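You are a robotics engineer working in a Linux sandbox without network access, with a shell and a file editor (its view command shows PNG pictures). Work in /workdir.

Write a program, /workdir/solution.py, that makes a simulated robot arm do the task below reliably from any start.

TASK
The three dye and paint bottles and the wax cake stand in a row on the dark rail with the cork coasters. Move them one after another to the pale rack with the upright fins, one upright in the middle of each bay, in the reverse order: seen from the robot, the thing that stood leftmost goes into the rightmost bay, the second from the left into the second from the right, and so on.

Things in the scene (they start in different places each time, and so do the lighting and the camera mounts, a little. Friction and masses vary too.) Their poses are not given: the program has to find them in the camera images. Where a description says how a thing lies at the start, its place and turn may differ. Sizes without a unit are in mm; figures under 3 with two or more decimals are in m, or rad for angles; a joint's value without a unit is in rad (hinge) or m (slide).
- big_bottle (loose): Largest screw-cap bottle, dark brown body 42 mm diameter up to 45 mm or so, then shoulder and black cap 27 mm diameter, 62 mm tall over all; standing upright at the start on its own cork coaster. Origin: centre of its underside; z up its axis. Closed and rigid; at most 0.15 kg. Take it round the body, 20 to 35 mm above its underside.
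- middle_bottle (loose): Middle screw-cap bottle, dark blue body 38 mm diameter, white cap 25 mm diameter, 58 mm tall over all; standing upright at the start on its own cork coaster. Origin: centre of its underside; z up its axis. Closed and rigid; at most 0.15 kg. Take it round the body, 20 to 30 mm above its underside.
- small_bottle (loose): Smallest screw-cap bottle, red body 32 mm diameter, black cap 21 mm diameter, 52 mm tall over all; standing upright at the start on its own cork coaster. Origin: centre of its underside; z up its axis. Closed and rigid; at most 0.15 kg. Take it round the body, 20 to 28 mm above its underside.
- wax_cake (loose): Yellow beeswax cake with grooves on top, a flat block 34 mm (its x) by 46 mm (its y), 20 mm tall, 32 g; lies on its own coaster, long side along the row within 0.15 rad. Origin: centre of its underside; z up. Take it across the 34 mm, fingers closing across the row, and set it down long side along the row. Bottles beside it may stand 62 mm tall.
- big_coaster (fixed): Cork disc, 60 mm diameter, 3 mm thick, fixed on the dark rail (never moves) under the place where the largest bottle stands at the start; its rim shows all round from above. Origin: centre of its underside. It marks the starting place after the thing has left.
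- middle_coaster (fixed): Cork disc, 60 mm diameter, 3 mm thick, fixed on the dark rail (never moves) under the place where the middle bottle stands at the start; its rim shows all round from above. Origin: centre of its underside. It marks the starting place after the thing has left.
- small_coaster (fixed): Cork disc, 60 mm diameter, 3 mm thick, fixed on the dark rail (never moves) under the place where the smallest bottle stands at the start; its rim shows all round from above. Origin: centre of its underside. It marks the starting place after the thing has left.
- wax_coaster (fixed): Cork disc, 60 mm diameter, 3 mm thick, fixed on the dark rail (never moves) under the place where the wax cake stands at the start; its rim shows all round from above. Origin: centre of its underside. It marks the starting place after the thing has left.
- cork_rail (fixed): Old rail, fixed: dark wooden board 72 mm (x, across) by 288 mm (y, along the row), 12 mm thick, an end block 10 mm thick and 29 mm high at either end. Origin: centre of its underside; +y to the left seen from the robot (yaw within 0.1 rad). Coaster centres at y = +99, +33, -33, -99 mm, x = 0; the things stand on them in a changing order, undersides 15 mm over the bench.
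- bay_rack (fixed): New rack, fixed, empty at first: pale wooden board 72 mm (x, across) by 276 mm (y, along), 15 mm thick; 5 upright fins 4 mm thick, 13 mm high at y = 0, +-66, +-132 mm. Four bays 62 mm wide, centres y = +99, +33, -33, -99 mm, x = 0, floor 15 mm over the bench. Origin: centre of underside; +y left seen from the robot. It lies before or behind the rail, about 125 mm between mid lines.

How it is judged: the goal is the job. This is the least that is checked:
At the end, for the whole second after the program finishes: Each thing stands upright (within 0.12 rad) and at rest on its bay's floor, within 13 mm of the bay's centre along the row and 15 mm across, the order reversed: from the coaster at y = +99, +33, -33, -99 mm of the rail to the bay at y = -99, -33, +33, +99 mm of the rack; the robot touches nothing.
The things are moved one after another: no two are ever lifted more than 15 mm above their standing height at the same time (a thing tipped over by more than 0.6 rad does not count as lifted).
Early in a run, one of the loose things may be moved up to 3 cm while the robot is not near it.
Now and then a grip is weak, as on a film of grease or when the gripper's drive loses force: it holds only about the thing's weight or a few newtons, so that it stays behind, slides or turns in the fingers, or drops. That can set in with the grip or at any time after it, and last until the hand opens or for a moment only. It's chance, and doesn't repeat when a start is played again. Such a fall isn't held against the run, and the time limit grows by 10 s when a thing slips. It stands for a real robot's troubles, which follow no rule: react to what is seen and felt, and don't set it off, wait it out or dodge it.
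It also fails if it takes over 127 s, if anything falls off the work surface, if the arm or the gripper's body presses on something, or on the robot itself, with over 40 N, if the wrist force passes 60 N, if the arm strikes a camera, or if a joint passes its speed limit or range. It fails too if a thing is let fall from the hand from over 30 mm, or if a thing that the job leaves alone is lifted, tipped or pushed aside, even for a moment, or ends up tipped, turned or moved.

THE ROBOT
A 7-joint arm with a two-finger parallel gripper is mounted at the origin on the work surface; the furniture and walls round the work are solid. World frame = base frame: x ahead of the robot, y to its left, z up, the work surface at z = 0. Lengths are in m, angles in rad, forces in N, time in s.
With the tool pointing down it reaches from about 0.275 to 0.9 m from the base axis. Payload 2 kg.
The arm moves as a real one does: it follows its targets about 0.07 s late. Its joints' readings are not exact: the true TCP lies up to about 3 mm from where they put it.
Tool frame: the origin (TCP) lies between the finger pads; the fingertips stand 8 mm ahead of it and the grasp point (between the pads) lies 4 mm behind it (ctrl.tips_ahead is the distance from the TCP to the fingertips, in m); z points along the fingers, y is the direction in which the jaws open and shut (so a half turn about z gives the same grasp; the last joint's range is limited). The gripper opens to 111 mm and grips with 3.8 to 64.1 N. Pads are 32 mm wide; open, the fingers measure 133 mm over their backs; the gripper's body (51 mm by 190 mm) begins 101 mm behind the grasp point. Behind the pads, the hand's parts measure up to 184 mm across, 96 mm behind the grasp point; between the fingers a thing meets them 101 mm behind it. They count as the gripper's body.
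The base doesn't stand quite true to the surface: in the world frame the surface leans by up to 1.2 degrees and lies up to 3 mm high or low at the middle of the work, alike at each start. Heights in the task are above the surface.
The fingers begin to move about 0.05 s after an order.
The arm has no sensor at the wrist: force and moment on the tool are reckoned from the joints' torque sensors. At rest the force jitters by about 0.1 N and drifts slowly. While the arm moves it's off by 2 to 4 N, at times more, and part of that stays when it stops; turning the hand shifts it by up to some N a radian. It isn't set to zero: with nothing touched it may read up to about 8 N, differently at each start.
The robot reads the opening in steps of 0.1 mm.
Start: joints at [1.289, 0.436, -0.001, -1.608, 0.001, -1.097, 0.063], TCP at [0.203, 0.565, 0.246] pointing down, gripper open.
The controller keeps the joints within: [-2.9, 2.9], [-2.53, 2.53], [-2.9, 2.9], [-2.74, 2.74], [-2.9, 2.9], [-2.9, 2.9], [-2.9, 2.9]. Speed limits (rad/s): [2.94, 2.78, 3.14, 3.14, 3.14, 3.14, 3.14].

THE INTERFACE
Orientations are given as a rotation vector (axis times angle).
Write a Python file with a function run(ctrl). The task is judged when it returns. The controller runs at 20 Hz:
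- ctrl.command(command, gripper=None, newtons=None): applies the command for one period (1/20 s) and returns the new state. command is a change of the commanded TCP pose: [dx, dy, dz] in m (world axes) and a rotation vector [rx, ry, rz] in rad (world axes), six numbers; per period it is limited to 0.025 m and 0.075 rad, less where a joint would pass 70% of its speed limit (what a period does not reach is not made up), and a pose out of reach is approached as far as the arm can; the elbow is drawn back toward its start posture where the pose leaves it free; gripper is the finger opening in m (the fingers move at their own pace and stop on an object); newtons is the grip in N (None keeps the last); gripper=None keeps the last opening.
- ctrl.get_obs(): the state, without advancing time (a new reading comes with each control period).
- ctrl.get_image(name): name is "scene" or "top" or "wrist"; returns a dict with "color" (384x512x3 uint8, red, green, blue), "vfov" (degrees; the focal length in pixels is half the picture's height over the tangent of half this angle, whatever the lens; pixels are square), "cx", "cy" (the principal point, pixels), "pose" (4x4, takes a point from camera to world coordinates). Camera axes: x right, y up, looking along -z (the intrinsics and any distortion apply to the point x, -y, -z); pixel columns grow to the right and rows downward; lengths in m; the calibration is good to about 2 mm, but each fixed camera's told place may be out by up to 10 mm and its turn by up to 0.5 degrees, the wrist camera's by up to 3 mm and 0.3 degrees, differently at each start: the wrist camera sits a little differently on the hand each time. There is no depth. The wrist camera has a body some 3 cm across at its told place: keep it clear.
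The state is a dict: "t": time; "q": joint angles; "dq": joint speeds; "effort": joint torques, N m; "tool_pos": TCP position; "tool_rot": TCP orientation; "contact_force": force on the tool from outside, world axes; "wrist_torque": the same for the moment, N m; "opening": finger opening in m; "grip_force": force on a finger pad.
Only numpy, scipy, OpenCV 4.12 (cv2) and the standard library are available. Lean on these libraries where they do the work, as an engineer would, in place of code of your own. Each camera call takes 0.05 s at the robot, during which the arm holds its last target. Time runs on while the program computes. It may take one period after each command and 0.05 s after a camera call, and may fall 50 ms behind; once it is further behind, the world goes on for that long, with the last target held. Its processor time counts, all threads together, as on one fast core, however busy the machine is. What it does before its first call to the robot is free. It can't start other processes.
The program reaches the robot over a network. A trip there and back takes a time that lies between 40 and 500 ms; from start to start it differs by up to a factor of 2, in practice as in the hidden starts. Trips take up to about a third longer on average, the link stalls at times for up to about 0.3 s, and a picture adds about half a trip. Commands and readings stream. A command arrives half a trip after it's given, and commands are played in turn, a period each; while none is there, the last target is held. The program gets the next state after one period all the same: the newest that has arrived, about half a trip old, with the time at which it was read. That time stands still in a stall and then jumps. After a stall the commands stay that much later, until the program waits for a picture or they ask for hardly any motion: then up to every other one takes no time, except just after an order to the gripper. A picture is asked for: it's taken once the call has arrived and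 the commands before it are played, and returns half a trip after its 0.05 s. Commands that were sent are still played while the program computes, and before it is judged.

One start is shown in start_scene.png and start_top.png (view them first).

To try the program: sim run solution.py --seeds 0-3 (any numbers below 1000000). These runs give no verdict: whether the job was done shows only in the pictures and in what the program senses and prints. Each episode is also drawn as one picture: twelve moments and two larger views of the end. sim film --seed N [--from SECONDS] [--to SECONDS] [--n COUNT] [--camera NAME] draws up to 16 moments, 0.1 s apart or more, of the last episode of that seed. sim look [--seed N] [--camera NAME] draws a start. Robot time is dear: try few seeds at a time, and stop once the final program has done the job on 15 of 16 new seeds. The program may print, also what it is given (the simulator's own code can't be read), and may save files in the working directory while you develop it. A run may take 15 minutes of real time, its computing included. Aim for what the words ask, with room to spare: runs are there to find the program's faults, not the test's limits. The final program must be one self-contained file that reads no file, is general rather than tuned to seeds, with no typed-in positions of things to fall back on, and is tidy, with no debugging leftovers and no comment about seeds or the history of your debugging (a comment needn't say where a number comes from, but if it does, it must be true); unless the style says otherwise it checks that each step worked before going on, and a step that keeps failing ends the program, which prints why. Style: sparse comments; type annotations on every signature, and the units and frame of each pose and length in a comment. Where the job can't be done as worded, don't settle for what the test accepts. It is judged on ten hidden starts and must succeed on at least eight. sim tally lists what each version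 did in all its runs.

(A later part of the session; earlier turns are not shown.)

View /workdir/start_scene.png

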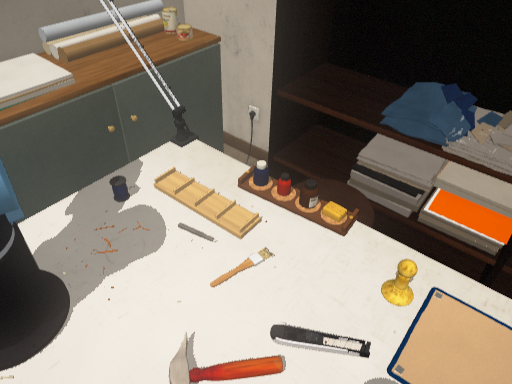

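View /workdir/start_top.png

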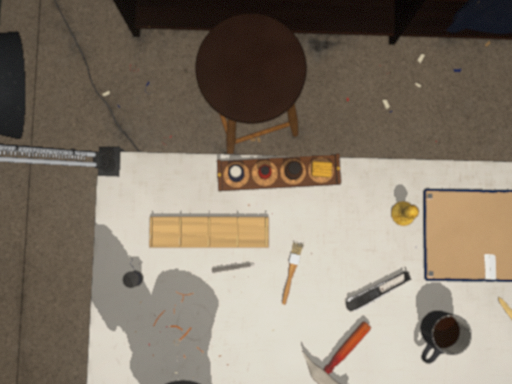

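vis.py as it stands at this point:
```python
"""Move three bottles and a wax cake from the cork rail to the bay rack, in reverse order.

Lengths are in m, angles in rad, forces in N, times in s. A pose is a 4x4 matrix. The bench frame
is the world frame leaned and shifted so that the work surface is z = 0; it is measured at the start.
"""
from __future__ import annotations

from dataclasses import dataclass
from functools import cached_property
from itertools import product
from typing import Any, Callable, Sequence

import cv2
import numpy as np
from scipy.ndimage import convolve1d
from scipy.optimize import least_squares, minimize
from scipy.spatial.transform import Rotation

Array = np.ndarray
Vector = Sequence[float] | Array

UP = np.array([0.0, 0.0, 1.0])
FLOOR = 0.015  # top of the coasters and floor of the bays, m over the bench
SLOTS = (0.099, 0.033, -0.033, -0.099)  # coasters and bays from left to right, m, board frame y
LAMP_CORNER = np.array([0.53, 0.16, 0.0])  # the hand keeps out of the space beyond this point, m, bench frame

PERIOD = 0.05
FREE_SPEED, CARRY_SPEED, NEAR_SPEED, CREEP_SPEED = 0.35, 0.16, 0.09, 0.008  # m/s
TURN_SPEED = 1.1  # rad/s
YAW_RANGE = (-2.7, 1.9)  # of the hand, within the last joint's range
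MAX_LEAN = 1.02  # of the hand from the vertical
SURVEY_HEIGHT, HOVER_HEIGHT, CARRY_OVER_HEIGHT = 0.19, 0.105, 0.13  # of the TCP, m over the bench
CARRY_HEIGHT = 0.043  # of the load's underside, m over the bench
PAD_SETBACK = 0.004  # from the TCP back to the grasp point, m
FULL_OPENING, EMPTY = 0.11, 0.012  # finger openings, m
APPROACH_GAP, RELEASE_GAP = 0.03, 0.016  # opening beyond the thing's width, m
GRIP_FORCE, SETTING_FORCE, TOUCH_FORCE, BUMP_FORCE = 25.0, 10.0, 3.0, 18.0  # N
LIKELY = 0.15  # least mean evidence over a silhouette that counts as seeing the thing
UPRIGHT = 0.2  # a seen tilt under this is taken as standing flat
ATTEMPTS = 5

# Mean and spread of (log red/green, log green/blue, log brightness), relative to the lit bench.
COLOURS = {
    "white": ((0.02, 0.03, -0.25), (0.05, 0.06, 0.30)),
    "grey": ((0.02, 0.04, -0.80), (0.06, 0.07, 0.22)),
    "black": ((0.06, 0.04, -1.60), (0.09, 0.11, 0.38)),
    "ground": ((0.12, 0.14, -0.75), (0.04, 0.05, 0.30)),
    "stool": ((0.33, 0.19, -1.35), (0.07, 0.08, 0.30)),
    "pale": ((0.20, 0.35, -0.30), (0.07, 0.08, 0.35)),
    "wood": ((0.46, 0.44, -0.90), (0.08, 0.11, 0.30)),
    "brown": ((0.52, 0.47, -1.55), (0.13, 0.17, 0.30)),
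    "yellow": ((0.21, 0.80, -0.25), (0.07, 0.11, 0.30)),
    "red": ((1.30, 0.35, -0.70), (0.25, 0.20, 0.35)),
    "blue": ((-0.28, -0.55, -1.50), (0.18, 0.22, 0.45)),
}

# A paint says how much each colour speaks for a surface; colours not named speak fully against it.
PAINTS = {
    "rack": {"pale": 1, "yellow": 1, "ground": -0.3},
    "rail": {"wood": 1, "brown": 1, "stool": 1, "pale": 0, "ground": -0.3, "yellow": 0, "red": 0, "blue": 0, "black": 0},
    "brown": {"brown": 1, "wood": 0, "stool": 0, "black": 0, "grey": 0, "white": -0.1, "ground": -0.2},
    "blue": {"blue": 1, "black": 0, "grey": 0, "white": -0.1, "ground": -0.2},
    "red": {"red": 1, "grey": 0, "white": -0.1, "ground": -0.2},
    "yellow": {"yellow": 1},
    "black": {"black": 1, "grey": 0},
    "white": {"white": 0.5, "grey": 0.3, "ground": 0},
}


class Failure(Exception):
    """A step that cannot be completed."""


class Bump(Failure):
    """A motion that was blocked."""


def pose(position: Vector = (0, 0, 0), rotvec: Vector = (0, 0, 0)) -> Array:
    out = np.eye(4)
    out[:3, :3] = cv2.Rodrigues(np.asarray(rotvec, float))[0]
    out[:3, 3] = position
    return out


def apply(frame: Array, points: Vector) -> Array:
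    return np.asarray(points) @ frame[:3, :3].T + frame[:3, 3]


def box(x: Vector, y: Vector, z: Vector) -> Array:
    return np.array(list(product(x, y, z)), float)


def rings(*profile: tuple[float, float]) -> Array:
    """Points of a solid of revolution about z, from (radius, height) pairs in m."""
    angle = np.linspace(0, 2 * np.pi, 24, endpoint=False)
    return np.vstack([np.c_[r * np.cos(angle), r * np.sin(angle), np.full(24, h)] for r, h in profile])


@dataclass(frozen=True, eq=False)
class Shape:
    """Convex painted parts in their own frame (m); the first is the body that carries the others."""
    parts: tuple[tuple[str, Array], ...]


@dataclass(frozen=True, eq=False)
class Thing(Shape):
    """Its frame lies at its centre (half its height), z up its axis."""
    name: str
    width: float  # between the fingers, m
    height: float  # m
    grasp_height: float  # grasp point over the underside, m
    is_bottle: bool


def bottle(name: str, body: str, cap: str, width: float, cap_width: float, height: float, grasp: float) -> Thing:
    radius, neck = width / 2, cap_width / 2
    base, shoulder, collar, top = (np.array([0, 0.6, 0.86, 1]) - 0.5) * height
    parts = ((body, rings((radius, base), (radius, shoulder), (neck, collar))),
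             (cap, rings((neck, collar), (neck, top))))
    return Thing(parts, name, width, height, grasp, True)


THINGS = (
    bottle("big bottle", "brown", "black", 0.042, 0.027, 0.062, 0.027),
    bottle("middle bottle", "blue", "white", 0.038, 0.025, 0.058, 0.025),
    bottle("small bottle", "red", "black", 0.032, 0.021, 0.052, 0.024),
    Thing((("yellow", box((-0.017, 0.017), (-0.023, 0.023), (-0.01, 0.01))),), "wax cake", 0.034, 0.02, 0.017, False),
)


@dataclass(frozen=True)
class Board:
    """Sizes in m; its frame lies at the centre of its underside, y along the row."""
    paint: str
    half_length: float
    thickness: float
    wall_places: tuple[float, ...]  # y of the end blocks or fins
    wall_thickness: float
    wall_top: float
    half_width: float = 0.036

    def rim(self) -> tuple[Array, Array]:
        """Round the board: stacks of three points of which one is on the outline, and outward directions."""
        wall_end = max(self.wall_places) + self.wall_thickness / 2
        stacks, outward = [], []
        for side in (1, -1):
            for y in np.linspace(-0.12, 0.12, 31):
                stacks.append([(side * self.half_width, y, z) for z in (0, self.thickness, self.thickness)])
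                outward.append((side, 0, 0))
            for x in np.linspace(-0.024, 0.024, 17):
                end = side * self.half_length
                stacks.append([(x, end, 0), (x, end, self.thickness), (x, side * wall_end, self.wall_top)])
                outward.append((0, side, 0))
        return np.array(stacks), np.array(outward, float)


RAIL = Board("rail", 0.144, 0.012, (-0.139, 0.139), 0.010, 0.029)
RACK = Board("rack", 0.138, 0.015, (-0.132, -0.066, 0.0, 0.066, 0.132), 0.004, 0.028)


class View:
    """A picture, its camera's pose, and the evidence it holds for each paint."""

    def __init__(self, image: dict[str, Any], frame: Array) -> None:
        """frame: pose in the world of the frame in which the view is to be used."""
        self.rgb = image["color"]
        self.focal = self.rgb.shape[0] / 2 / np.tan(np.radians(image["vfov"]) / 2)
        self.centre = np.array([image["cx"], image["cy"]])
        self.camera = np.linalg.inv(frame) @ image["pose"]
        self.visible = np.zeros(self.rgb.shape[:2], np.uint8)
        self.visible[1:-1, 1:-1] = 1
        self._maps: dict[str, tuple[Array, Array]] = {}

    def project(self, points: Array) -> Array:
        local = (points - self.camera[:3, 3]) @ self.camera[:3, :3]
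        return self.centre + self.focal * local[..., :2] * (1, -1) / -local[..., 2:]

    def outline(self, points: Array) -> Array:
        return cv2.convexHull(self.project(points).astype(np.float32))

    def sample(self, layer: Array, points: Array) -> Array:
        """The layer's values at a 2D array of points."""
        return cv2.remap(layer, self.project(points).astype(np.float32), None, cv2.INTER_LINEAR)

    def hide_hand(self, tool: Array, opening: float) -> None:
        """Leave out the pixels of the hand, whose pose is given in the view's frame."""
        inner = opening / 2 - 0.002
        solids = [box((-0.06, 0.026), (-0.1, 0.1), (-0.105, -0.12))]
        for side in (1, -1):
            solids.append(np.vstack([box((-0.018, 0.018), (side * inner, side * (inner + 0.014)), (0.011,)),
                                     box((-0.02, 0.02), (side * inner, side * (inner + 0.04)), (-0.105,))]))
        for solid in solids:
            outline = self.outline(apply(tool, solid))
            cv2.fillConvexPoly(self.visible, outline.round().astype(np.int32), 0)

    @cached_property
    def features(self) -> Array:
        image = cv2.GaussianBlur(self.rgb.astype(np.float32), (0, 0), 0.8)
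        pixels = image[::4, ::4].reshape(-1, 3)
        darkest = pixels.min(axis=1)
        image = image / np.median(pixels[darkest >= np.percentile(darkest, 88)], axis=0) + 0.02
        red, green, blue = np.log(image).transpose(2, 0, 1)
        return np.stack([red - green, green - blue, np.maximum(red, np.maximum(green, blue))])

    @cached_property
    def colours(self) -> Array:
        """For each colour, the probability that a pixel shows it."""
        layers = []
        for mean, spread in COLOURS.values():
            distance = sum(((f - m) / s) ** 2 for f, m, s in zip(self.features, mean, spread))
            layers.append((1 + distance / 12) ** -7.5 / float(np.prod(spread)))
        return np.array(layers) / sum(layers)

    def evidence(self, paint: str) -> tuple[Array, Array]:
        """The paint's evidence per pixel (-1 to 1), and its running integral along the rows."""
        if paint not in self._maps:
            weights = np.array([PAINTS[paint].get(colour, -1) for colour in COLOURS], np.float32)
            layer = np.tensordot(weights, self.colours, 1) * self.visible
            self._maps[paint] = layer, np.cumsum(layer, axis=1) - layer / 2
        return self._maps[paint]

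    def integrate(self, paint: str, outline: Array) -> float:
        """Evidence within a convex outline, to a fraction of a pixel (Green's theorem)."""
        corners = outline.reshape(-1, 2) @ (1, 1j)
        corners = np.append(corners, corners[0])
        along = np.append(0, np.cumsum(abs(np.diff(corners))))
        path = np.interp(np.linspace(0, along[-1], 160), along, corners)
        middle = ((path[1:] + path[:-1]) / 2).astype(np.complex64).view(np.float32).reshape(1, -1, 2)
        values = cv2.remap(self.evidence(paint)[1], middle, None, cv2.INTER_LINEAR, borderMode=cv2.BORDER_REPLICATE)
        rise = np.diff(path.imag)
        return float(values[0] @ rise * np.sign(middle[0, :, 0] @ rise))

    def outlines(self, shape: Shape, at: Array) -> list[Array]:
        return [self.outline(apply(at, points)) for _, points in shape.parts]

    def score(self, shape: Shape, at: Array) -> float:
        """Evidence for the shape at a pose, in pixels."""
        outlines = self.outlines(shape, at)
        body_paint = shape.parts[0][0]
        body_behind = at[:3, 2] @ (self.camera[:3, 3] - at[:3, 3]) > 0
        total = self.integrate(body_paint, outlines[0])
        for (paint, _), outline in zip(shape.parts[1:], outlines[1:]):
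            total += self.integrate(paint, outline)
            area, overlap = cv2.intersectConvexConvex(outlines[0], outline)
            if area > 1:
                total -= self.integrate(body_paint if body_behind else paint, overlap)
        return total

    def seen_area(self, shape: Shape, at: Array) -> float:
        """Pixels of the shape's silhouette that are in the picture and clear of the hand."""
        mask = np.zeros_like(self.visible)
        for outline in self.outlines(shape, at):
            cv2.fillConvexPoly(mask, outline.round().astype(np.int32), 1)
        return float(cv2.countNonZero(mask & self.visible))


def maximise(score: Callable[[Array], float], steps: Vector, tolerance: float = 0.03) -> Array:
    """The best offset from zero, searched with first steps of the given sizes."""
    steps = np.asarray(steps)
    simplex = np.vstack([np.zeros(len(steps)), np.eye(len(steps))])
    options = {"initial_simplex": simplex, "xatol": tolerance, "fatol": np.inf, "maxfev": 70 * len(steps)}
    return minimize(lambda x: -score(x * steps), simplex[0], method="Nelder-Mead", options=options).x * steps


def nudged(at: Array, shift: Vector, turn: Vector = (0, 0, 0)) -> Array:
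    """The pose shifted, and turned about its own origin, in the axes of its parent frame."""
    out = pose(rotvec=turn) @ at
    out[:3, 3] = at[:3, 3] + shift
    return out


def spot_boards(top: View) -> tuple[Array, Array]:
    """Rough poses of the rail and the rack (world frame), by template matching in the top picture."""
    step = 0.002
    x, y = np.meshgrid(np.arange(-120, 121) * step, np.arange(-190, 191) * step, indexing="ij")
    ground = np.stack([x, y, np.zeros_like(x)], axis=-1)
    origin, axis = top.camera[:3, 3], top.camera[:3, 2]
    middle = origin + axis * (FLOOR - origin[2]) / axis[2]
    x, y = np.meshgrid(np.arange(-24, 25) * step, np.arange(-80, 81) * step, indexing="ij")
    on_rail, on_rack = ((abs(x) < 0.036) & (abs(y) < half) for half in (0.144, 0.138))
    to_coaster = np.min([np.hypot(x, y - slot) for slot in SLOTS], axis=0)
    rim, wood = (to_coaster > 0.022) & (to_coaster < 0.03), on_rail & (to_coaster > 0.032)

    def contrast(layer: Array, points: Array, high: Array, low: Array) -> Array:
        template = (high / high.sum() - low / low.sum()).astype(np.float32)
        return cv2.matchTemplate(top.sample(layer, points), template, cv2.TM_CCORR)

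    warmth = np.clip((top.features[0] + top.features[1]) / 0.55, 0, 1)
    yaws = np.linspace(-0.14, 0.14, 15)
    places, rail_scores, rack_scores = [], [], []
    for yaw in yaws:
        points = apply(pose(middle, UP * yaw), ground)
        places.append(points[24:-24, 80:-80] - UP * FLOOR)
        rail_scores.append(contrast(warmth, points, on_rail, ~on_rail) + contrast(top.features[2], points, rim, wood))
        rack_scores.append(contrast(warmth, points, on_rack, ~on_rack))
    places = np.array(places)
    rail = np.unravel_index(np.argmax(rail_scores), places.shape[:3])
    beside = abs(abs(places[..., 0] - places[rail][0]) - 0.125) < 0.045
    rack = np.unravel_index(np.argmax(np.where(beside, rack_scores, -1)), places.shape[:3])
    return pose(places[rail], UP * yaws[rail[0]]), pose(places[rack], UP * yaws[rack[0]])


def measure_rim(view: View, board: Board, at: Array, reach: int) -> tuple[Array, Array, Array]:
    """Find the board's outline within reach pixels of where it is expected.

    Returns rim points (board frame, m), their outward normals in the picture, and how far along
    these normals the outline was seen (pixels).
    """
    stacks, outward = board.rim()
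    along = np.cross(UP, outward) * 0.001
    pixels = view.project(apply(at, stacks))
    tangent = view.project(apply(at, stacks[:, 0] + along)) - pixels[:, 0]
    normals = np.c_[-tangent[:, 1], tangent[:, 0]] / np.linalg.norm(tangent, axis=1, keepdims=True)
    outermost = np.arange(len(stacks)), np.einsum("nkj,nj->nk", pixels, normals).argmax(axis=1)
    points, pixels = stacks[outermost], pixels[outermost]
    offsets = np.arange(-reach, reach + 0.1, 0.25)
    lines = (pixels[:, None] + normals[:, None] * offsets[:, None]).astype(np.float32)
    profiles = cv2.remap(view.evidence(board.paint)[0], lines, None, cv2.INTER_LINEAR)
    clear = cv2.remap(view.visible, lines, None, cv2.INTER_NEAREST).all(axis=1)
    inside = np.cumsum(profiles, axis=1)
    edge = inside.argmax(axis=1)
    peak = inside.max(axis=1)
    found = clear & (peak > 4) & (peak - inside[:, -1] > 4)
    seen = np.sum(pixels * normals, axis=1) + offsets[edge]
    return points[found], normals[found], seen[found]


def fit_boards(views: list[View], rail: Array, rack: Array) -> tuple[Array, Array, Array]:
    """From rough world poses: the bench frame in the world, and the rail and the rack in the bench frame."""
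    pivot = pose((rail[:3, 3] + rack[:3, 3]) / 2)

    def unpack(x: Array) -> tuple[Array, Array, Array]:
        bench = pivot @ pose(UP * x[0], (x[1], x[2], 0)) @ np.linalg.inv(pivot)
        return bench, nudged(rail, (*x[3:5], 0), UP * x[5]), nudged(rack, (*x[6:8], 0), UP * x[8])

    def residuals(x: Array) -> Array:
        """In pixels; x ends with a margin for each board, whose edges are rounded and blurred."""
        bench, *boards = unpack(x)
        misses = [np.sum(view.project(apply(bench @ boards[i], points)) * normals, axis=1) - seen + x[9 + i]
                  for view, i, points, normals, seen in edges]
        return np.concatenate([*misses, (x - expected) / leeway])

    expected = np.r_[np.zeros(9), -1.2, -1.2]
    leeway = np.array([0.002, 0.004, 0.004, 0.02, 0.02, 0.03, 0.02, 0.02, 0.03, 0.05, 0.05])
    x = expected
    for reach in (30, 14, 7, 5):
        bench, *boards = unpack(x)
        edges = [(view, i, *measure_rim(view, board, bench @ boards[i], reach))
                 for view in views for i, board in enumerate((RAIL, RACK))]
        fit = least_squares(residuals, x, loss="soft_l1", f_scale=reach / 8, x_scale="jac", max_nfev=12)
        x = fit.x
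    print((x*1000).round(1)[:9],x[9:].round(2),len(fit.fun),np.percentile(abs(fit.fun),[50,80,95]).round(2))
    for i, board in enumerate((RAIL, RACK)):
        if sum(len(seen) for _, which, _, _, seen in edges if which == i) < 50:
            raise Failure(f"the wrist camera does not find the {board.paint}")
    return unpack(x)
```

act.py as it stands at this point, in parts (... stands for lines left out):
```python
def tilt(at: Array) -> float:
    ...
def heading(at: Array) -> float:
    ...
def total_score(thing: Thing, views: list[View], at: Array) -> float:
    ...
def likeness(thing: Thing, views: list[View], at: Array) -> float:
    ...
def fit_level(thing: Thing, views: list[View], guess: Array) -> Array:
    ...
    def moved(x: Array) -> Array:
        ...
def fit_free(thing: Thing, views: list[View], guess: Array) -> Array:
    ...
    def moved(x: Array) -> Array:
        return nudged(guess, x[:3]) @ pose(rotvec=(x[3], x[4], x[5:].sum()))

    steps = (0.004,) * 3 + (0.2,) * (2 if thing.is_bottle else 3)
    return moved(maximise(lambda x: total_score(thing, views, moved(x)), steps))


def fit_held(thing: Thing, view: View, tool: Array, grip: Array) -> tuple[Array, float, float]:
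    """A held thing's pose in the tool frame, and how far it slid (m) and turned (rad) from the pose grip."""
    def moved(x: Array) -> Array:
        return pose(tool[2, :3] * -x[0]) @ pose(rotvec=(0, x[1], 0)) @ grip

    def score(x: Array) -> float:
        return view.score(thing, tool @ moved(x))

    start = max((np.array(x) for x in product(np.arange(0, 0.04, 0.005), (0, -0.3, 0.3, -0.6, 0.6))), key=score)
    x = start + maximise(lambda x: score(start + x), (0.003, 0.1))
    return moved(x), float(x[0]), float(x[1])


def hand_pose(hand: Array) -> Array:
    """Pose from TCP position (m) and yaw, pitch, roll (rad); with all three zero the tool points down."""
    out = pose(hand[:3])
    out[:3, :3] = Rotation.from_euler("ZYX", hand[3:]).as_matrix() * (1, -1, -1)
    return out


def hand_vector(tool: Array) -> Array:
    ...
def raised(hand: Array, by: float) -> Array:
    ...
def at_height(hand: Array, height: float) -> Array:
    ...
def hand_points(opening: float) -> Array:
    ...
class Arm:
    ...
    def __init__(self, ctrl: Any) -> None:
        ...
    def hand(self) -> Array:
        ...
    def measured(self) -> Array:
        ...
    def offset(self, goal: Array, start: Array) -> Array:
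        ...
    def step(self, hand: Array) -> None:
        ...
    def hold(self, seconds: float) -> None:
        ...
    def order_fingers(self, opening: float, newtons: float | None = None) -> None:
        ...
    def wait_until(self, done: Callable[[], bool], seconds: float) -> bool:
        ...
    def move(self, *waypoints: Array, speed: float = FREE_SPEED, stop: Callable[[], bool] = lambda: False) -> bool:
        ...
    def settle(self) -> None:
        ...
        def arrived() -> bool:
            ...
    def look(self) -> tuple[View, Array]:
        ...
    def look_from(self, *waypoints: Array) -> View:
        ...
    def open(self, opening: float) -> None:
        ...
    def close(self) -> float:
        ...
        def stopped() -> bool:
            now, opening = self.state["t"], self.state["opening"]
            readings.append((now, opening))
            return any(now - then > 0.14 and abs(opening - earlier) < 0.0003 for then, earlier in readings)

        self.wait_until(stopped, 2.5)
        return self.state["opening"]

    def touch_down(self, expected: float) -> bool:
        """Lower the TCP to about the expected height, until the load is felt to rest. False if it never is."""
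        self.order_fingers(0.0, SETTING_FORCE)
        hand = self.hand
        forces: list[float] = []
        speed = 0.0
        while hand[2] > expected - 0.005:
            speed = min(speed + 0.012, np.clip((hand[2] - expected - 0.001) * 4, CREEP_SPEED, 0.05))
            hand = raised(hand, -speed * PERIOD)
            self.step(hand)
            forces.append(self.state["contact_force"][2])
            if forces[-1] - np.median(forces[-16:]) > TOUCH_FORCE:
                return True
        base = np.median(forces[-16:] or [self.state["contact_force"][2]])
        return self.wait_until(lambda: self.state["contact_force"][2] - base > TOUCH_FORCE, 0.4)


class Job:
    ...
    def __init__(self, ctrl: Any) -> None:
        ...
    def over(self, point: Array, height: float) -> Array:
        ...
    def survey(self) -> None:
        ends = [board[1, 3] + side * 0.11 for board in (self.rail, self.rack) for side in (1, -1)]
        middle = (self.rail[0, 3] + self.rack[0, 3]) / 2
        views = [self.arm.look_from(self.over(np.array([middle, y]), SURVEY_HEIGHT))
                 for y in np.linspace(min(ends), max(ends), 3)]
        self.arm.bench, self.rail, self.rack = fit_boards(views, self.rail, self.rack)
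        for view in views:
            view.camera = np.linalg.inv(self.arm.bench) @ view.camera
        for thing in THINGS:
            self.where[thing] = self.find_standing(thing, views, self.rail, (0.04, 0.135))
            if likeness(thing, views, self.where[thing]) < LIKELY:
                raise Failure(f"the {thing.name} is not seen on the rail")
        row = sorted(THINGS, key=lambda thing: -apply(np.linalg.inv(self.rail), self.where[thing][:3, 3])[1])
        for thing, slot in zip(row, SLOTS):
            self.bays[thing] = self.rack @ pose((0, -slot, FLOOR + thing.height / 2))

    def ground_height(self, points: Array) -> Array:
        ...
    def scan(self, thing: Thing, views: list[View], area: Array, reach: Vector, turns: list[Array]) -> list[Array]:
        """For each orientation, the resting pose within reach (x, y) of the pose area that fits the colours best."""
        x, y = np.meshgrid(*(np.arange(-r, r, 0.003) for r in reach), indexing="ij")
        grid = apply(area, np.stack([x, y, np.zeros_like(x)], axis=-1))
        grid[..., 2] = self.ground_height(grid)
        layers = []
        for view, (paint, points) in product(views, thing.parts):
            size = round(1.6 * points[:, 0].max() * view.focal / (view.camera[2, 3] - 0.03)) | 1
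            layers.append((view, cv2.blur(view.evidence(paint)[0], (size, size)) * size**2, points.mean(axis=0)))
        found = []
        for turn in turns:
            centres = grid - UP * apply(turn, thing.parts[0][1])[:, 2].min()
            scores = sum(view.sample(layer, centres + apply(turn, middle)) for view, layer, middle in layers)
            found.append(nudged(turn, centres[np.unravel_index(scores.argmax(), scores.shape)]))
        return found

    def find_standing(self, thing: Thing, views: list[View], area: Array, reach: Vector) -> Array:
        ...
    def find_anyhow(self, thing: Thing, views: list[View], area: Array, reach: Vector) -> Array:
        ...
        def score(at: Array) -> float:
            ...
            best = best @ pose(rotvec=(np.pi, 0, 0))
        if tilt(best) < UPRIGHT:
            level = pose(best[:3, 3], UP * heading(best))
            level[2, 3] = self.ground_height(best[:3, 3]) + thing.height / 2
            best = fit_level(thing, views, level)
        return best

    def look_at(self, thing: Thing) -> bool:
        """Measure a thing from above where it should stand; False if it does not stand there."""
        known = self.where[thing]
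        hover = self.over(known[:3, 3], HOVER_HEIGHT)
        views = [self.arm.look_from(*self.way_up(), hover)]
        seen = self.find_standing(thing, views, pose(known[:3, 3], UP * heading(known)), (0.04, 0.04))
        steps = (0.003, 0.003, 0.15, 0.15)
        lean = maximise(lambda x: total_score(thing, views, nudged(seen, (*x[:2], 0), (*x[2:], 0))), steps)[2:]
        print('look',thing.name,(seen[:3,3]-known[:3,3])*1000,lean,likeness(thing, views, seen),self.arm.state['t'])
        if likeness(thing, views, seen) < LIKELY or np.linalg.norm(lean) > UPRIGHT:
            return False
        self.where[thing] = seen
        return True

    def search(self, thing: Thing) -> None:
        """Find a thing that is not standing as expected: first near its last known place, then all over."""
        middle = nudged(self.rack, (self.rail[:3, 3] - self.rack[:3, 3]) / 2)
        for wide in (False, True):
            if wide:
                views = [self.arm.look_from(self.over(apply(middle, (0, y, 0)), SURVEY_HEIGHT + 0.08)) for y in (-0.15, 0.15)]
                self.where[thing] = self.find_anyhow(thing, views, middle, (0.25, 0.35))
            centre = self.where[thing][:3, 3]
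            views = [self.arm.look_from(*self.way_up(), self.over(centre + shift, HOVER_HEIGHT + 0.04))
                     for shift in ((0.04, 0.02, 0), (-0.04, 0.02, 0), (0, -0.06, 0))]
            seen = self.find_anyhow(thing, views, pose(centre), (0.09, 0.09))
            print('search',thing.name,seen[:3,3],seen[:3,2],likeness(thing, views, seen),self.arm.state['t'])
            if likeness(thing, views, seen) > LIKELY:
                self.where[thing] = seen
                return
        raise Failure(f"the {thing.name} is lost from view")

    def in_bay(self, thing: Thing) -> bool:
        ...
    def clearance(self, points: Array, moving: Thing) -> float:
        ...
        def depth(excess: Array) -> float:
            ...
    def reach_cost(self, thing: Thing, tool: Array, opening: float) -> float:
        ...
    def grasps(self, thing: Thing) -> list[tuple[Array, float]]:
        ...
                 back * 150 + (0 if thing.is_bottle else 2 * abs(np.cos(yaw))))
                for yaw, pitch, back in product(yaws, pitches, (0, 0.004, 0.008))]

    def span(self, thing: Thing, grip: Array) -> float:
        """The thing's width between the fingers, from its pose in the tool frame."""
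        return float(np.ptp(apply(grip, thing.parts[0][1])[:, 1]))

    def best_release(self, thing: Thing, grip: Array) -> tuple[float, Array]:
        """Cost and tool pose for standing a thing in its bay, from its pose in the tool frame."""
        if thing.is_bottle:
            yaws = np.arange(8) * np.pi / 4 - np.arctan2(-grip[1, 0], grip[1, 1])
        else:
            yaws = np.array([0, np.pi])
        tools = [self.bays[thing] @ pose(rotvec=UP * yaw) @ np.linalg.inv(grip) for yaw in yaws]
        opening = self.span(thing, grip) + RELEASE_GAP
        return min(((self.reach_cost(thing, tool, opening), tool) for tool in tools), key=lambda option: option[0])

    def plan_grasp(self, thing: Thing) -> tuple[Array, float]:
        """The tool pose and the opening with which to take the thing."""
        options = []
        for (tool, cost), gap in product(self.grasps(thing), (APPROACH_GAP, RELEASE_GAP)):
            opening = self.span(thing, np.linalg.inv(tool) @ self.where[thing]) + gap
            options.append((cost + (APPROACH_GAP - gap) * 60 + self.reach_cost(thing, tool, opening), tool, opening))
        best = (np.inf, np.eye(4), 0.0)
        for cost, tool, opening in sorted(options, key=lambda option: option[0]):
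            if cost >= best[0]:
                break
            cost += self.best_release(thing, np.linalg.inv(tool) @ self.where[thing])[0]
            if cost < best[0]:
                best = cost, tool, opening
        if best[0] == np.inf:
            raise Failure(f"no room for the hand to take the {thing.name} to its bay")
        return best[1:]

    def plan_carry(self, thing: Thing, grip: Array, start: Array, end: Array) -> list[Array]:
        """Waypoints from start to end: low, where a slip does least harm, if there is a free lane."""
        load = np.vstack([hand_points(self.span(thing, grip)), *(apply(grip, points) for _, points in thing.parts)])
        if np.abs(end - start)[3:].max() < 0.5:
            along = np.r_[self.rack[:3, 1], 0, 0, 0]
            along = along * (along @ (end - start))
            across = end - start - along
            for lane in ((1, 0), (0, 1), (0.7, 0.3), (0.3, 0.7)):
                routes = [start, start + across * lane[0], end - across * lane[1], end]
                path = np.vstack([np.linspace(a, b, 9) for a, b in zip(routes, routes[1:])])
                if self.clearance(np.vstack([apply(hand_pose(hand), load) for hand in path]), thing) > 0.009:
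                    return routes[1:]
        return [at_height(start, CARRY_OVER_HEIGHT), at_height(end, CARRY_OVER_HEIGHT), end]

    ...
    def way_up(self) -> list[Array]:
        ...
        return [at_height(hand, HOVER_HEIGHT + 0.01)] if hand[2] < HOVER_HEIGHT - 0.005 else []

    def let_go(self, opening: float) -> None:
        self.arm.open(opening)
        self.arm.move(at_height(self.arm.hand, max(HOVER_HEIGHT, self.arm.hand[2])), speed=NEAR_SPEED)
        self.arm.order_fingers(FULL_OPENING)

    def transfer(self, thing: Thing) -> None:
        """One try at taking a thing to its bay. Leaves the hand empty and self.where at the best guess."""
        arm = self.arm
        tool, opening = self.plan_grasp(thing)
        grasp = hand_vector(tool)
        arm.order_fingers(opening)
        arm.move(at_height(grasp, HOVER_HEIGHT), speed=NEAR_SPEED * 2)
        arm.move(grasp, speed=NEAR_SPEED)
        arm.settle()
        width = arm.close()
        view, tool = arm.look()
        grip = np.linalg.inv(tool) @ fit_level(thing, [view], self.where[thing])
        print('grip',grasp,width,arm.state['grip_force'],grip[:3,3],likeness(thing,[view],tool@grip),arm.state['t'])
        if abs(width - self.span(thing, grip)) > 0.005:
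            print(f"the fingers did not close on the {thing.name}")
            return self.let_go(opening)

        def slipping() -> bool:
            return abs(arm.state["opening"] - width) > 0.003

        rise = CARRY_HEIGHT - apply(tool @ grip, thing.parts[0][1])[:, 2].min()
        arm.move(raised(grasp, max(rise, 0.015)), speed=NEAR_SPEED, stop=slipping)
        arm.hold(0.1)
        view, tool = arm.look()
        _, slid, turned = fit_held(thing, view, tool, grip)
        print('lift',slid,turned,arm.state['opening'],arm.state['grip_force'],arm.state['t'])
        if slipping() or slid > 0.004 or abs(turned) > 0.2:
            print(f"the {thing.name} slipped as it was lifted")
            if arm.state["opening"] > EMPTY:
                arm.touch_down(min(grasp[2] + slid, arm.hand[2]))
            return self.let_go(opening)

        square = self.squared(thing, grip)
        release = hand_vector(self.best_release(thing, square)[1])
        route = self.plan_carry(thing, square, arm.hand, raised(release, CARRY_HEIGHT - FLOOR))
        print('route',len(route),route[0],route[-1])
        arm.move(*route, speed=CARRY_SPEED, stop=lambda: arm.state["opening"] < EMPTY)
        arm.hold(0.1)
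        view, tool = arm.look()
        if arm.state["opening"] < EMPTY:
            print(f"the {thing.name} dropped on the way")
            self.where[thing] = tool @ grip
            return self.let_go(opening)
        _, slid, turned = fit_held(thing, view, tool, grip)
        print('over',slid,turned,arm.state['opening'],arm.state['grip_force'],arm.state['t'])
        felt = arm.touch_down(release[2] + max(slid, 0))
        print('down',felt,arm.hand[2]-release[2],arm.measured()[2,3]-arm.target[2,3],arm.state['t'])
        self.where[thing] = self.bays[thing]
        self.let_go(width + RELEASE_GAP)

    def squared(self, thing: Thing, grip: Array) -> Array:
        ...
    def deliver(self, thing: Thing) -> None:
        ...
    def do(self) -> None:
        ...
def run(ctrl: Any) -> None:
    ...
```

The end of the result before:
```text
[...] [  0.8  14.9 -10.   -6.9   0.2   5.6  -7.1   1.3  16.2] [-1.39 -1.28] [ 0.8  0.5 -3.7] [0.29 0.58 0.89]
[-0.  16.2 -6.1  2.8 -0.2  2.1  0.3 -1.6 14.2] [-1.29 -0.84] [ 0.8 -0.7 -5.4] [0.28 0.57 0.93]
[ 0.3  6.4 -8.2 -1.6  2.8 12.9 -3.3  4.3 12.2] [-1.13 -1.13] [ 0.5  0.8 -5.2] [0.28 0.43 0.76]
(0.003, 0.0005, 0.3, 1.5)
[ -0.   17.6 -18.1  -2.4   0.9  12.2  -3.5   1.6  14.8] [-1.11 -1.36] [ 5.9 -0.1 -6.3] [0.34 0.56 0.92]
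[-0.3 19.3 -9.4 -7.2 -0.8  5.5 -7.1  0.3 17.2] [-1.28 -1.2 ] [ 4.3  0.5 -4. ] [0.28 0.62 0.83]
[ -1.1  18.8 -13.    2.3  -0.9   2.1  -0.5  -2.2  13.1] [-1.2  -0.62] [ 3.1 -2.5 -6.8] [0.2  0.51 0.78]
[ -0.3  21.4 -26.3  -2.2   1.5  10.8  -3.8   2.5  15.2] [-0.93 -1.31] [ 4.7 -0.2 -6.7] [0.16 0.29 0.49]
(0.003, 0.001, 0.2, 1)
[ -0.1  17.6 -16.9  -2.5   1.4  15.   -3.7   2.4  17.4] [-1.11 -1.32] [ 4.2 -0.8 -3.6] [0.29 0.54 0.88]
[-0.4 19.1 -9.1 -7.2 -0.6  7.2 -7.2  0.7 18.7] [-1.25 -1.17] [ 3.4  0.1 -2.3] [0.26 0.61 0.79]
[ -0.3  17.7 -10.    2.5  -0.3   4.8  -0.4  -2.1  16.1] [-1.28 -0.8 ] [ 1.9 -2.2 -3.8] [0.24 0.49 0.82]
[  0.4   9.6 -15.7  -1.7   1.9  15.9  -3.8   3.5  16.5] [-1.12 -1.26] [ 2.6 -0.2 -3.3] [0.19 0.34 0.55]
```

```bash
cd /workdir; python3 - <<'E'
s=open('vis.py').read()
i=s.index('def fit_boards')
s=s[:i]+'''def fit_boards(views: list[View], rail: Array, rack: Array) -> tuple[Array, Array, Array]:
    """From rough world poses: the bench frame in the world, and the rail and the rack in the bench frame."""
    pivot = pose((rail[:3, 3] + rack[:3, 3]) / 2)
    # Unknowns: bench height and lean; x, y, yaw of each board; each outline's margin in pixels (the
    # edges are rounded); the camera's turn on the hand; each view's sideways error.
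    leeway = np.r_[0.003, 0.012, 0.012, [0.02, 0.02, 0.03] * 2, 0.3, 0.3, [0.003] * 3, [0.0005] * 2 * len(views)]
    expected = np.zeros_like(leeway)
    expected[9:11] = -1.2

    def unpack(x: Array) -> tuple[Array, Array, Array]:
        bench = pivot @ pose(UP * x[0], (x[1], x[2], 0)) @ np.linalg.inv(pivot)
        return bench, nudged(rail, (*x[3:5], 0), UP * x[5]), nudged(rack, (*x[6:8], 0), UP * x[8])

    def as_seen(x: Array) -> list[list[Array]]:
        bench, *boards = unpack(x)
        return [[view.camera @ pose((*shift, 0), x[11:14]) @ np.linalg.inv(view.camera) @ bench @ at for at in boards]
                for view, shift in zip(views, x[14:].reshape(-1, 2))]

    def residuals(x: Array) -> Array:
        poses = as_seen(x)
        misses = [np.sum(views[k].project(apply(poses[k][i], points)) * normals, axis=1) - seen + x[9 + i]
                  for k, i, points, normals, seen in edges]
        return np.r_[np.concatenate(misses) / 2, (x - expected) / leeway]

    x = expected
    for reach in (30, 14, 7, 5):
        poses = as_seen(x)
        edges = [(k, i, *measure_rim(view, board, poses[k][i], reach))
                 for k, view in enumerate(views) for i, board in enumerate((RAIL, RACK))]
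        x = least_squares(residuals, x, loss="soft_l1", f_scale=reach / 6, x_scale=leeway, max_nfev=10).x
    print('boards',(x*1000).round(1)[:14],[len(e[4]) for e in edges])
    for i, board in enumerate((RAIL, RACK)):
        if sum(len(seen) for _, which, _, _, seen in edges if which == i) < 50:
            raise Failure(f"the wrist camera does not find the {board.paint}")
    return unpack(x)
'''
s=s.replace('''    Thing((("yellow", box((-0.017, 0.017), (-0.023, 0.023), (-0.01, 0.01))),), "wax cake", 0.034, 0.02, 0.017, False),''','''    Thing((("yellow", chamfered_box((0.017, 0.023, 0.01), 0.002)),), "wax cake", 0.034, 0.02, 0.017, False),''')
s=s.replace('''def rings(''','''def chamfered_box(half_sizes: Vector, chamfer: float) -> Array:
    return np.vstack([box(*((-h, h) for h in half_sizes - chamfer * (1 - face))) for face in np.eye(3)])


def rings(''')
s=s.replace("25.0, 10.0, 3.0, 18.0","25.0, 6.0, 3.0, 18.0")
open('vis.py','w').write(s)

s=open('act.py').read()
i=s.index('def fit_held');j=s.index('def hand_pose')
s=s[:i]+'''def fit_slip(thing: Thing, view: View, tool: Array, grip: Array) -> Array:
    """How far a thing held at the pose grip (tool frame) has slid down (m) and turned (rad) in the fingers."""
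    def padded(x: Array) -> Array:
        return np.array([x[0], x[1:].sum()])

    def score(x: Array) -> float:
        return view.score(thing, tool @ slipped(grip, tool, padded(x)))

    slides = np.arange(0, 0.055, 0.005)
    # A block's outline says too little about its turn.
    starts = product(slides, (0, -0.3, 0.3, -0.6, 0.6)) if thing.is_bottle else product(slides)
    start = max(map(np.array, starts), key=score)
    return padded(start + maximise(lambda x: score(start + x), (0.003, 0.1)[:len(start)]))


def slipped(grip: Array, tool: Array, slip: Array) -> Array:
    return pose(tool[2, :3] * -slip[0], (0, slip[1], 0)) @ grip


def squared(thing: Thing, grip: Array) -> Array:
    """A thing's pose in the tool frame after the flat pads have centred and aligned it."""
    normal = grip[1, :3]
    flat = normal * (1, 1, 0) if thing.is_bottle else np.sign(normal) * (abs(normal) == abs(normal).max())
    out = grip @ pose(rotvec=np.cross(flat / np.linalg.norm(flat), normal))
    out[1, 3] = 0
    return out


def span(thing: Thing, grip: Array) -> float:
    """The thing's width between the fingers, from its pose in the tool frame."""
    return float(np.ptp(apply(grip, thing.parts[0][1])[:, 1]))


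def underside(thing: Thing, at: Array) -> float:
    return float(min(apply(at, points)[:, 2].min() for _, points in thing.parts))


'''+s[j:]
i=s.index('    def span(');j=s.index('    def best_release');s=s[:i]+s[j:]
s=s.replace("self.span(","span(")
s=s.replace('''        ends = [board[1, 3] + side * 0.11 for board in (self.rail, self.rack) for side in (1, -1)]
        middle = (self.rail[0, 3] + self.rack[0, 3]) / 2
        views = [self.arm.look_from(self.over(np.array([middle, y]), SURVEY_HEIGHT))
                 for y in np.linspace(min(ends), max(ends), 3)]
''','''        stations = ((self.rack, 0.05), (self.rack, -0.08), (self.rail, -0.08), (self.rail, 0.05))
        views = [self.arm.look_from(self.over(apply(board, (0, y, 0)), SURVEY_HEIGHT)) for board, y in stations]
''')
s=s.replace("centres = grid - UP * apply(turn, thing.parts[0][1])[:, 2].min()","centres = grid - UP * underside(thing, turn)")
i=s.index('    def touch_down');j=s.index('class Job')
s=s[:i]+'''    def touch_down(self, expected: float) -> None:
        """Lower the TCP to about the expected height, until the load is felt to rest."""
        self.order_fingers(0.0, SETTING_FORCE)
        hand, speed = self.hand, 0.0
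        forces = [self.state["contact_force"][2]]

        def touching() -> bool:
            forces.append(self.state["contact_force"][2])
            return forces[-1] - np.median(forces[-16:]) > TOUCH_FORCE

        while hand[2] > expected - 0.006 and not touching():
            speed = min(speed + 0.012, np.clip((hand[2] - expected - 0.001) * 4, CREEP_SPEED, 0.05))
            hand = raised(hand, -speed * PERIOD)
            self.step(hand)
        if self.wait_until(touching, 0.4):
            contact = (np.linalg.inv(self.bench) @ self.measured())[2, 3]
            print('down',contact-expected,self.state['t'])
            self.step(at_height(hand, min(contact, hand[2] + 0.006)))
        else: print('NO TOUCH')


'''+s[j:]
i=s.index('    def transfer');j=s.index('def run(')
s=s[:i]+'''    def put_down(self, thing: Thing, grip: Array, opening: float) -> None:
        """Lower the thing, if it is still in the fingers, on to what is under it, and let go."""
        at = hand_pose(self.arm.hand) @ grip
        drop = underside(thing, at) - float(self.ground_height(at[:3, 3]))
        if self.arm.state["opening"] > EMPTY:
            self.arm.touch_down(self.arm.hand[2] - max(drop, 0))
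        self.where[thing] = nudged(at, -UP * drop)
        self.let_go(opening)

    def transfer(self, thing: Thing) -> None:
        """One try at taking a thing to its bay. Leaves the hand empty and self.where at the best guess."""
        arm = self.arm
        tool, opening = self.plan_grasp(thing)
        grasp = hand_vector(tool)
        arm.order_fingers(opening)
        arm.move(at_height(grasp, HOVER_HEIGHT), speed=NEAR_SPEED * 2)
        arm.move(grasp, speed=NEAR_SPEED)
        arm.settle()
        width = arm.close()
        view, tool = arm.look()
        seen = np.linalg.inv(tool) @ fit_level(thing, [view], self.where[thing])
        grip = squared(thing, seen)
        print('grip',grasp,width,arm.state['grip_force'],seen[:3,3],likeness(thing,[view],tool@seen),arm.state['t'])
        if abs(width - span(thing, grip)) > 0.005:
            print(f"the fingers did not close on the {thing.name}")
            return self.let_go(opening)
        no_slip = fit_slip(thing, view, tool, seen)

        def slipping() -> bool:
            return abs(arm.state["opening"] - width) > 0.003

        def check_grip() -> tuple[bool, Array]:
            """Whether the thing has kept its place in the fingers, and its pose in the tool frame."""
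            nonlocal seen, no_slip
            arm.hold(0.1)
            view, tool = arm.look()
            if arm.state["opening"] < EMPTY:
                return False, grip
            slip = fit_slip(thing, view, tool, seen) - no_slip
            print('check',no_slip,slip,arm.state['opening'],arm.state['grip_force'],arm.state['t'])
            if not slipping() and slip[0] < 0.003 and abs(slip[1]) < 0.1:
                return True, grip
            seen = slipped(seen, tool, slip)
            return False, squared(thing, seen)

        try:
            arm.move(raised(grasp, max(CARRY_HEIGHT - underside(thing, tool @ grip), 0.015)), speed=NEAR_SPEED, stop=slipping)
            firm, grip = check_grip()
            if not firm:
                print(f"the {thing.name} slipped as it was lifted")
                return self.put_down(thing, grip, opening)
            for _ in range(4):
                route = self.plan_carry(thing, grip)
                print('route',len(route),route[1],route[-1])
                arm.move(*route, speed=CARRY_SPEED, stop=slipping)
                firm, grip = check_grip()
                if firm:
                    break
                print(f"the {thing.name} slipped on the way")
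                width = arm.state["opening"]
                if width < EMPTY:
                    break
        except Bump as reason:
            print(f"{reason} while carrying the {thing.name}")
        self.put_down(thing, grip, span(thing, grip) + RELEASE_GAP)

    def deliver(self, thing: Thing) -> None:
        for attempt in range(ATTEMPTS + 1):
            if not self.look_at(thing):
                self.search(thing)
            if self.in_bay(thing):
                return
            if attempt < ATTEMPTS:
                try:
                    self.transfer(thing)
                except Bump as reason:
                    print(f"{reason} at the {thing.name}")
                    self.let_go(self.arm.state["opening"] + 0.006)
        raise Failure(f"the {thing.name} is not in its bay after {ATTEMPTS} tries")

    def misplaced(self) -> list[Thing]:
        """Look over the whole rack."""
        views = [self.arm.look_from(self.over(apply(self.rack, (0, y, 0)), HOVER_HEIGHT + 0.04)) for y in (0.05, -0.07)]
        wrong = []
        for thing in self.bays:
            seen = self.see_standing(thing, views)
            if not seen or not self.in_bay(thing):
                wrong.append(thing)
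            print('final',thing.name,(np.linalg.inv(self.bays[thing])@self.where[thing])[:2,3]*1000)
        return wrong

    def do(self) -> None:
        self.survey()
        waiting = list(self.bays)
        for _ in range(3):
            for thing in waiting:
                self.deliver(thing)
            waiting = self.misplaced()
            if not waiting:
                return
        raise Failure("not seen standing in its bay: " + ", ".join(thing.name for thing in waiting))


'''+s[j:]
i=s.index('    def look_at');j=s.index('    def search')
s=s[:i]+'''    def see_standing(self, thing: Thing, views: list[View]) -> bool:
        """Update a thing's pose if it is seen standing near its last known place."""
        known = self.where[thing]
        seen = self.find_standing(thing, views, pose(known[:3, 3], UP * heading(known)), (0.04, 0.04))
        steps = (0.003, 0.003, 0.15, 0.15)
        lean = maximise(lambda x: total_score(thing, views, nudged(seen, (*x[:2], 0), (*x[2:], 0))), steps)[2:]
        print('look',thing.name,(seen[:3,3]-known[:3,3])*1000,lean,likeness(thing, views, seen),self.arm.state['t'])
        if likeness(thing, views, seen) < LIKELY or np.linalg.norm(lean) > UPRIGHT:
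            return False
        self.where[thing] = seen
        return True

    def look_at(self, thing: Thing) -> bool:
        return self.see_standing(thing, [self.arm.look_from(*self.way_up(), self.over(self.where[thing][:3, 3], HOVER_HEIGHT))])

'''+s[j:]
i=s.index('    def plan_carry');j=s.index('    # Acting')
s=s[:i]+'''    def plan_carry(self, thing: Thing, grip: Array) -> list[Array]:
        """Waypoints to just over the bay: low, where a slip does least harm, if there is a free lane."""
        start = self.arm.hand
        start = raised(start, max(CARRY_HEIGHT - underside(thing, hand_pose(start) @ grip), 0))
        end = raised(hand_vector(self.best_release(thing, grip)[1]), CARRY_HEIGHT - FLOOR)
        load = np.vstack([hand_points(span(thing, grip)), *(apply(grip, points) for _, points in thing.parts)])
        if np.abs(end - start)[3:].max() < 0.5:
            along = np.r_[self.rack[:3, 1], 0, 0, 0]
            across = end - start - along * (along @ (end - start))
            for lane in ((1, 0), (0, 1), (0.7, 0.3), (0.3, 0.7)):
                route = [start, start + across * lane[0], end - across * lane[1], end]
                path = np.vstack([np.linspace(a, b, 9) for a, b in zip(route, route[1:])])
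                if self.clearance(np.vstack([apply(hand_pose(hand), load) for hand in path]), thing) > 0.009:
                    return route
        high = max(start[2], end[2]) + 0.065
        return [at_height(start, high), at_height(end, high), end]

'''+s[j:]
open('act.py','w').write(s)
s=open('vis.py').read()
s=s.replace("SURVEY_HEIGHT, HOVER_HEIGHT, CARRY_OVER_HEIGHT = 0.19, 0.105, 0.13","SURVEY_HEIGHT, HOVER_HEIGHT = 0.17, 0.105")
open('vis.py','w').write(s)
E
cat > build.sh <<'E'
cat vis.py act.py > verbose.py; cat verbose.py harness.py > dev.py
E
sh build.sh; time sim run dev.py --seeds 1-3
```

```text
seed 1: ran (11.44 s, 0.72 s of it while the program computed)
  peaks (forces smoothed over 0.04 s; joint_speed as a share of its limit): {'wrist_N': 1.88, 'joint_speed': 0.31}
  printed:
    boards [    2.6    22.5    -3.4    11.     -9.     17.      9.1   -10.      7.1 -1700.8 -1175.5    -0.4     1.3    10.2] [36, 61, 49, 69, 40, 40, 43, 52]
    stopped: the small bottle is not seen on the rail
    dump 91991
seed 2: ran (64.81 s, 1.37 s of it while the program computed)
  peaks (forces smoothed over 0.04 s; joint_speed as a share of its limit): {'wrist_N': 13.54, 'joint_speed': 0.27}
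  printed:
    boards [    0.     25.2   -11.5    -6.9     0.6     4.5    -6.9     1.6    18.2 -1342.8 -1169.2    -0.7    -0.8     3.1] [38, 63, 36, 67, 62, 37, 58, 51]
    look small bottle [0.8914 0.5942 0.    ] [0.0176 0.0009] 0.7278370862389734 10.4333
    grip [ 0.4534 -0.0954  0.035  -1.6463  0.      0.    ] 0.030744 24.987390136811882 [ 0.0005  0.0014 -0.006 ] 0.6776561090151993 13.475
    check [-0.0008 -0.0243] [-0.     -0.0022] 0.030744 24.989531999453902 14.6917
    route 4 [ 0.5771 -0.1055  0.063  -1.6526  0.0001 -0.    ] [ 0.5669 -0.2304  0.063  -1.6526  0.0001 -0.    ]
    check [-0.0008 -0.0243] [-0.0001 -0.0052] 0.030744 24.990325486287475 17.2833
    down 0.0004007045607893264 18.725
    look small bottle [-1.5637  0.1087  0.    ] [ 0.0191 -0.0001] 0.7262627151460344 21.6
    look big bottle [0.6323 0.2526 0.    ] [ 0.0039 -0.0041] 0.7281235623808437 22.9917
    grip [ 0.4484 -0.1616  0.038  -1.6463  0.      0.    ] 0.040504 24.980073877377436 [ 0.0003  0.0014 -0.0079] 0.6423484445314306 25.9917
    check [-0.0007 -0.0132] [0.0009 0.0084] 0.040504 24.979642041726038 27.1917
    route 4 [ 0.5717 -0.1718  0.0661 -1.6526 -0.0001  0.    ] [ 0.5723 -0.1649  0.0661 -1.6526 -0.0001  0.    ]
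    check [-0.0007 -0.0132] [-0.0006 -0.0073] 0.040504 24.9797318468336 28.9833
    down -0.0010329171023688091 30.5833
    look big bottle [-1.3775  0.0297 -0.    ] [0.01   0.0026] 0.7632813189287652 33.3
    look wax cake [ 0.1829 -0.035   0.    ] [0. 0.] 0.9293158240787006 34.875
    grip [ 0.4427 -0.2278  0.032  -1.692   0.      0.    ] 0.033916 24.99678522348404 [-0.0003  0.0015  0.0069] 0.9553374038579132 37.9
    check [-0.  0.] [0. 0.] 0.033916 24.99667078256607 39.0833
    route 4 [ 0.4427 -0.2278  0.06   -1.692   0.      0.    ] [ 0.5776 -0.0997  0.0599 -1.6526  0.0005 -0.    ]
    check [-0.  0.] [0. 0.] 0.033916 24.997440576553345 41.5833
    down -0.0017674082198102271 43.2917
    look wax cake [-1.8655 -0.5132 -0.    ] [ 0.0696 -0.0099] 0.8779873863247796 46.1833
    look middle bottle [0.3327 0.8454 0.    ] [0.005  0.0015] 0.6288034233162122 47.95
    grip [ 0.4378 -0.2932  0.036  -1.6463  0.      0.    ] 0.036966 24.946100536035374 [-0.0002  0.0015 -0.0081] 0.5986924917499623 50.9667
    check [-0.0007 -0.0215] [0.0001 0.0024] 0.036966 24.946200646081707 52.1667
    route 4 [ 0.4378 -0.2932  0.064  -1.6463  0.      0.    ] [ 0.583  -0.0338  0.0639 -1.6526  0.0005  0.    ]
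    check [-0.0007 -0.0215] [-0.0023  0.0215] 0.036966 24.94680501447874 55.5833
    down -0.0029325294150660958 57.4417
    look middle bottle [-1.4389 -0.687  -0.    ] [0.0099 0.004 ] 0.5714854024481701 60.4417
    look small bottle [ 0.2341 -0.0013  0.    ] [ 0.0029 -0.0046] 0.6832920487498474 63.2417
    final small bottle [-1.3339 -0.0016]
    look big bottle [0.1382 0.0763 0.    ] [0.0033 0.0011] 0.7348858995929708 63.2417
    final big bottle [-1.2438  0.0044]
    look wax cake [-0.3383  0.4075  0.    ] [ 0.0035 -0.0165] 0.8568290371863587 63.2417
    final wax cake [-2.1878 -0.2854]
    look middle bottle [-0.4088  0.3538  0.    ] [ 0.026  -0.0003] 0.5553463807849623 63.2417
    final middle bottle [-1.8143 -0.4831]
    done: each thing was seen standing in its bay
    dump 27357
seed 3: ran (68.25 s, 1.41 s of it while the program computed)
  peaks (forces smoothed over 0.04 s; joint_speed as a share of its limit): {'wrist_N': 13.35, 'joint_speed': 0.28}
  printed:
    boards [    1.1    13.7    -4.      0.7    11.      1.1     0.3     9.2    -2.9 -1477.8 -1263.4    -1.5     0.9     9. ] [43, 62, 46, 62, 61, 45, 63, 41]
    look big bottle [ 0.1665 -0.8824  0.    ] [ 0.0252 -0.0212] 0.4285188578897638 11.55
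    grip [ 0.5683 -0.1282  0.038  -1.5497  0.      0.    ] 0.040504 24.989708522334695 [ 0.0009  0.0013 -0.008 ] 0.7550720781149023 14.825
    check [-0.0013 -0.0227] [-0.0008 -0.0028] 0.040504 24.987156596034765 16.1167
    route 4 [ 0.4502 -0.1207  0.066  -1.6337  0.0001 -0.    ] [ 0.4371 -0.3271  0.066  -1.6337  0.0001 -0.    ]
    check [-0.0013 -0.0227] [-0.0004 -0.0053] 0.040504 24.98673141002655 19.1583
    down -0.0010696165908019237 20.85
    look big bottle [-0.5753  0.7123  0.    ] [ 0.0247 -0.0153] 0.5698499108482129 23.8167
    look wax cake [-0.3906 -1.1321  0.    ] [ 0.0745 -0.0656] 0.8837655722085705 25.5167
    grip [ 0.5694 -0.1944  0.032  -1.4325  0.      0.    ] 0.033916 24.995768666267395 [0.0002 0.0016 0.0072] 0.921068178503872 28.65
    check [0.0008 0.    ] [0.0001 0.    ] 0.033916 24.995997548103333 29.9667
    route 4 [ 0.446  -0.1866  0.0602 -1.6337 -0.0003  0.    ] [ 0.4413 -0.262   0.0602 -1.6337 -0.0003  0.    ]
    check [0.0008 0.    ] [0. 0.] 0.033916 24.996876418590546 32.1667
    down -0.001159991809130262 33.8583
    look wax cake [-0.7055 -0.1467 -0.    ] [0.0816 0.0036] 0.8679138172109941 36.825
    look middle bottle [-1.1459 -1.2254  0.    ] [ 0.0236 -0.0113] 0.5885786771582021 38.425
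    grip [ 0.5706 -0.2607  0.036  -1.5497  0.      0.    ] 0.036356 24.926535849954234 [ 0.0009  0.0015 -0.0081] 0.5699216433754618 41.6083
    check [-0.0014 -0.0279] [-0.0002 -0.0029] 0.036356 24.926316772325663 42.9083
    route 4 [ 0.5706 -0.2607  0.064  -1.5497  0.      0.    ] [ 0.4455 -0.1954  0.0639 -1.6337  0.0001 -0.    ]
    check [-0.0014 -0.0279] [-0.      0.0006] 0.036356 24.926366997606237 45.1083
    down -0.0003358704538142798 46.7167
    look middle bottle [-0.7922  0.6915 -0.    ] [ 0.0253 -0.0117] 0.5683998100265027 49.85
    look small bottle [-1.0179 -1.1481  0.    ] [ 0.0298 -0.0139] 0.5210671864798064 51.65
    grip [ 0.5718 -0.3268  0.035  -1.5497  0.      0.    ] 0.030744 24.982610309380107 [ 0.0006  0.0014 -0.006 ] 0.7555847277871671 54.9083
    check [-0.0021 -0.0423] [0.0002 0.0005] 0.030744 24.98322921696854 56.1667
    route 4 [ 0.5718 -0.3268  0.063  -1.5497  0.      0.    ] [ 0.4496 -0.1298  0.063  -1.6337 -0.0001 -0.    ]
    check [-0.0021 -0.0423] [-0.0009 -0.0032] 0.030744 24.98354566895614 59.2417
    down -6.405286913624408e-05 60.8083
    look small bottle [-0.816   0.8572 -0.    ] [ 0.0318 -0.0145] 0.6043318628466411 63.775
    look big bottle [0.4615 0.0572 0.    ] [ 0.0109 -0.0068] 0.28031075278333756 66.6083
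    final big bottle [-0.162   0.7607]
    look wax cake [0.6415 0.2021 0.    ] [ 0.0001 -0.003 ] 0.8748095835757745 66.6083
    final wax cake [-0.0673  0.0513]
    look middle bottle [-0.149   0.3679  0.    ] [0.0307 0.001 ] 0.6012946034227047 66.6083
    final middle bottle [-1.006   0.9981]
    look small bottle [-0.2644  0.4611  0.    ] [ 0.0437 -0.0088] 0.6316185555814785 66.6083
    final small bottle [-1.1612  1.2478]
    done: each thing was seen standing in its bay
    dump 71453
seed 1 drawn, picture: /workdir/pics/film_8_1.png
seed 2 drawn, picture: /workdir/pics/film_8_2.png
seed 3 drawn, picture: /workdir/pics/film_8_3.png
3 run

real	1m12.098s
user	0m0.017s
sys	0m0.013s
```

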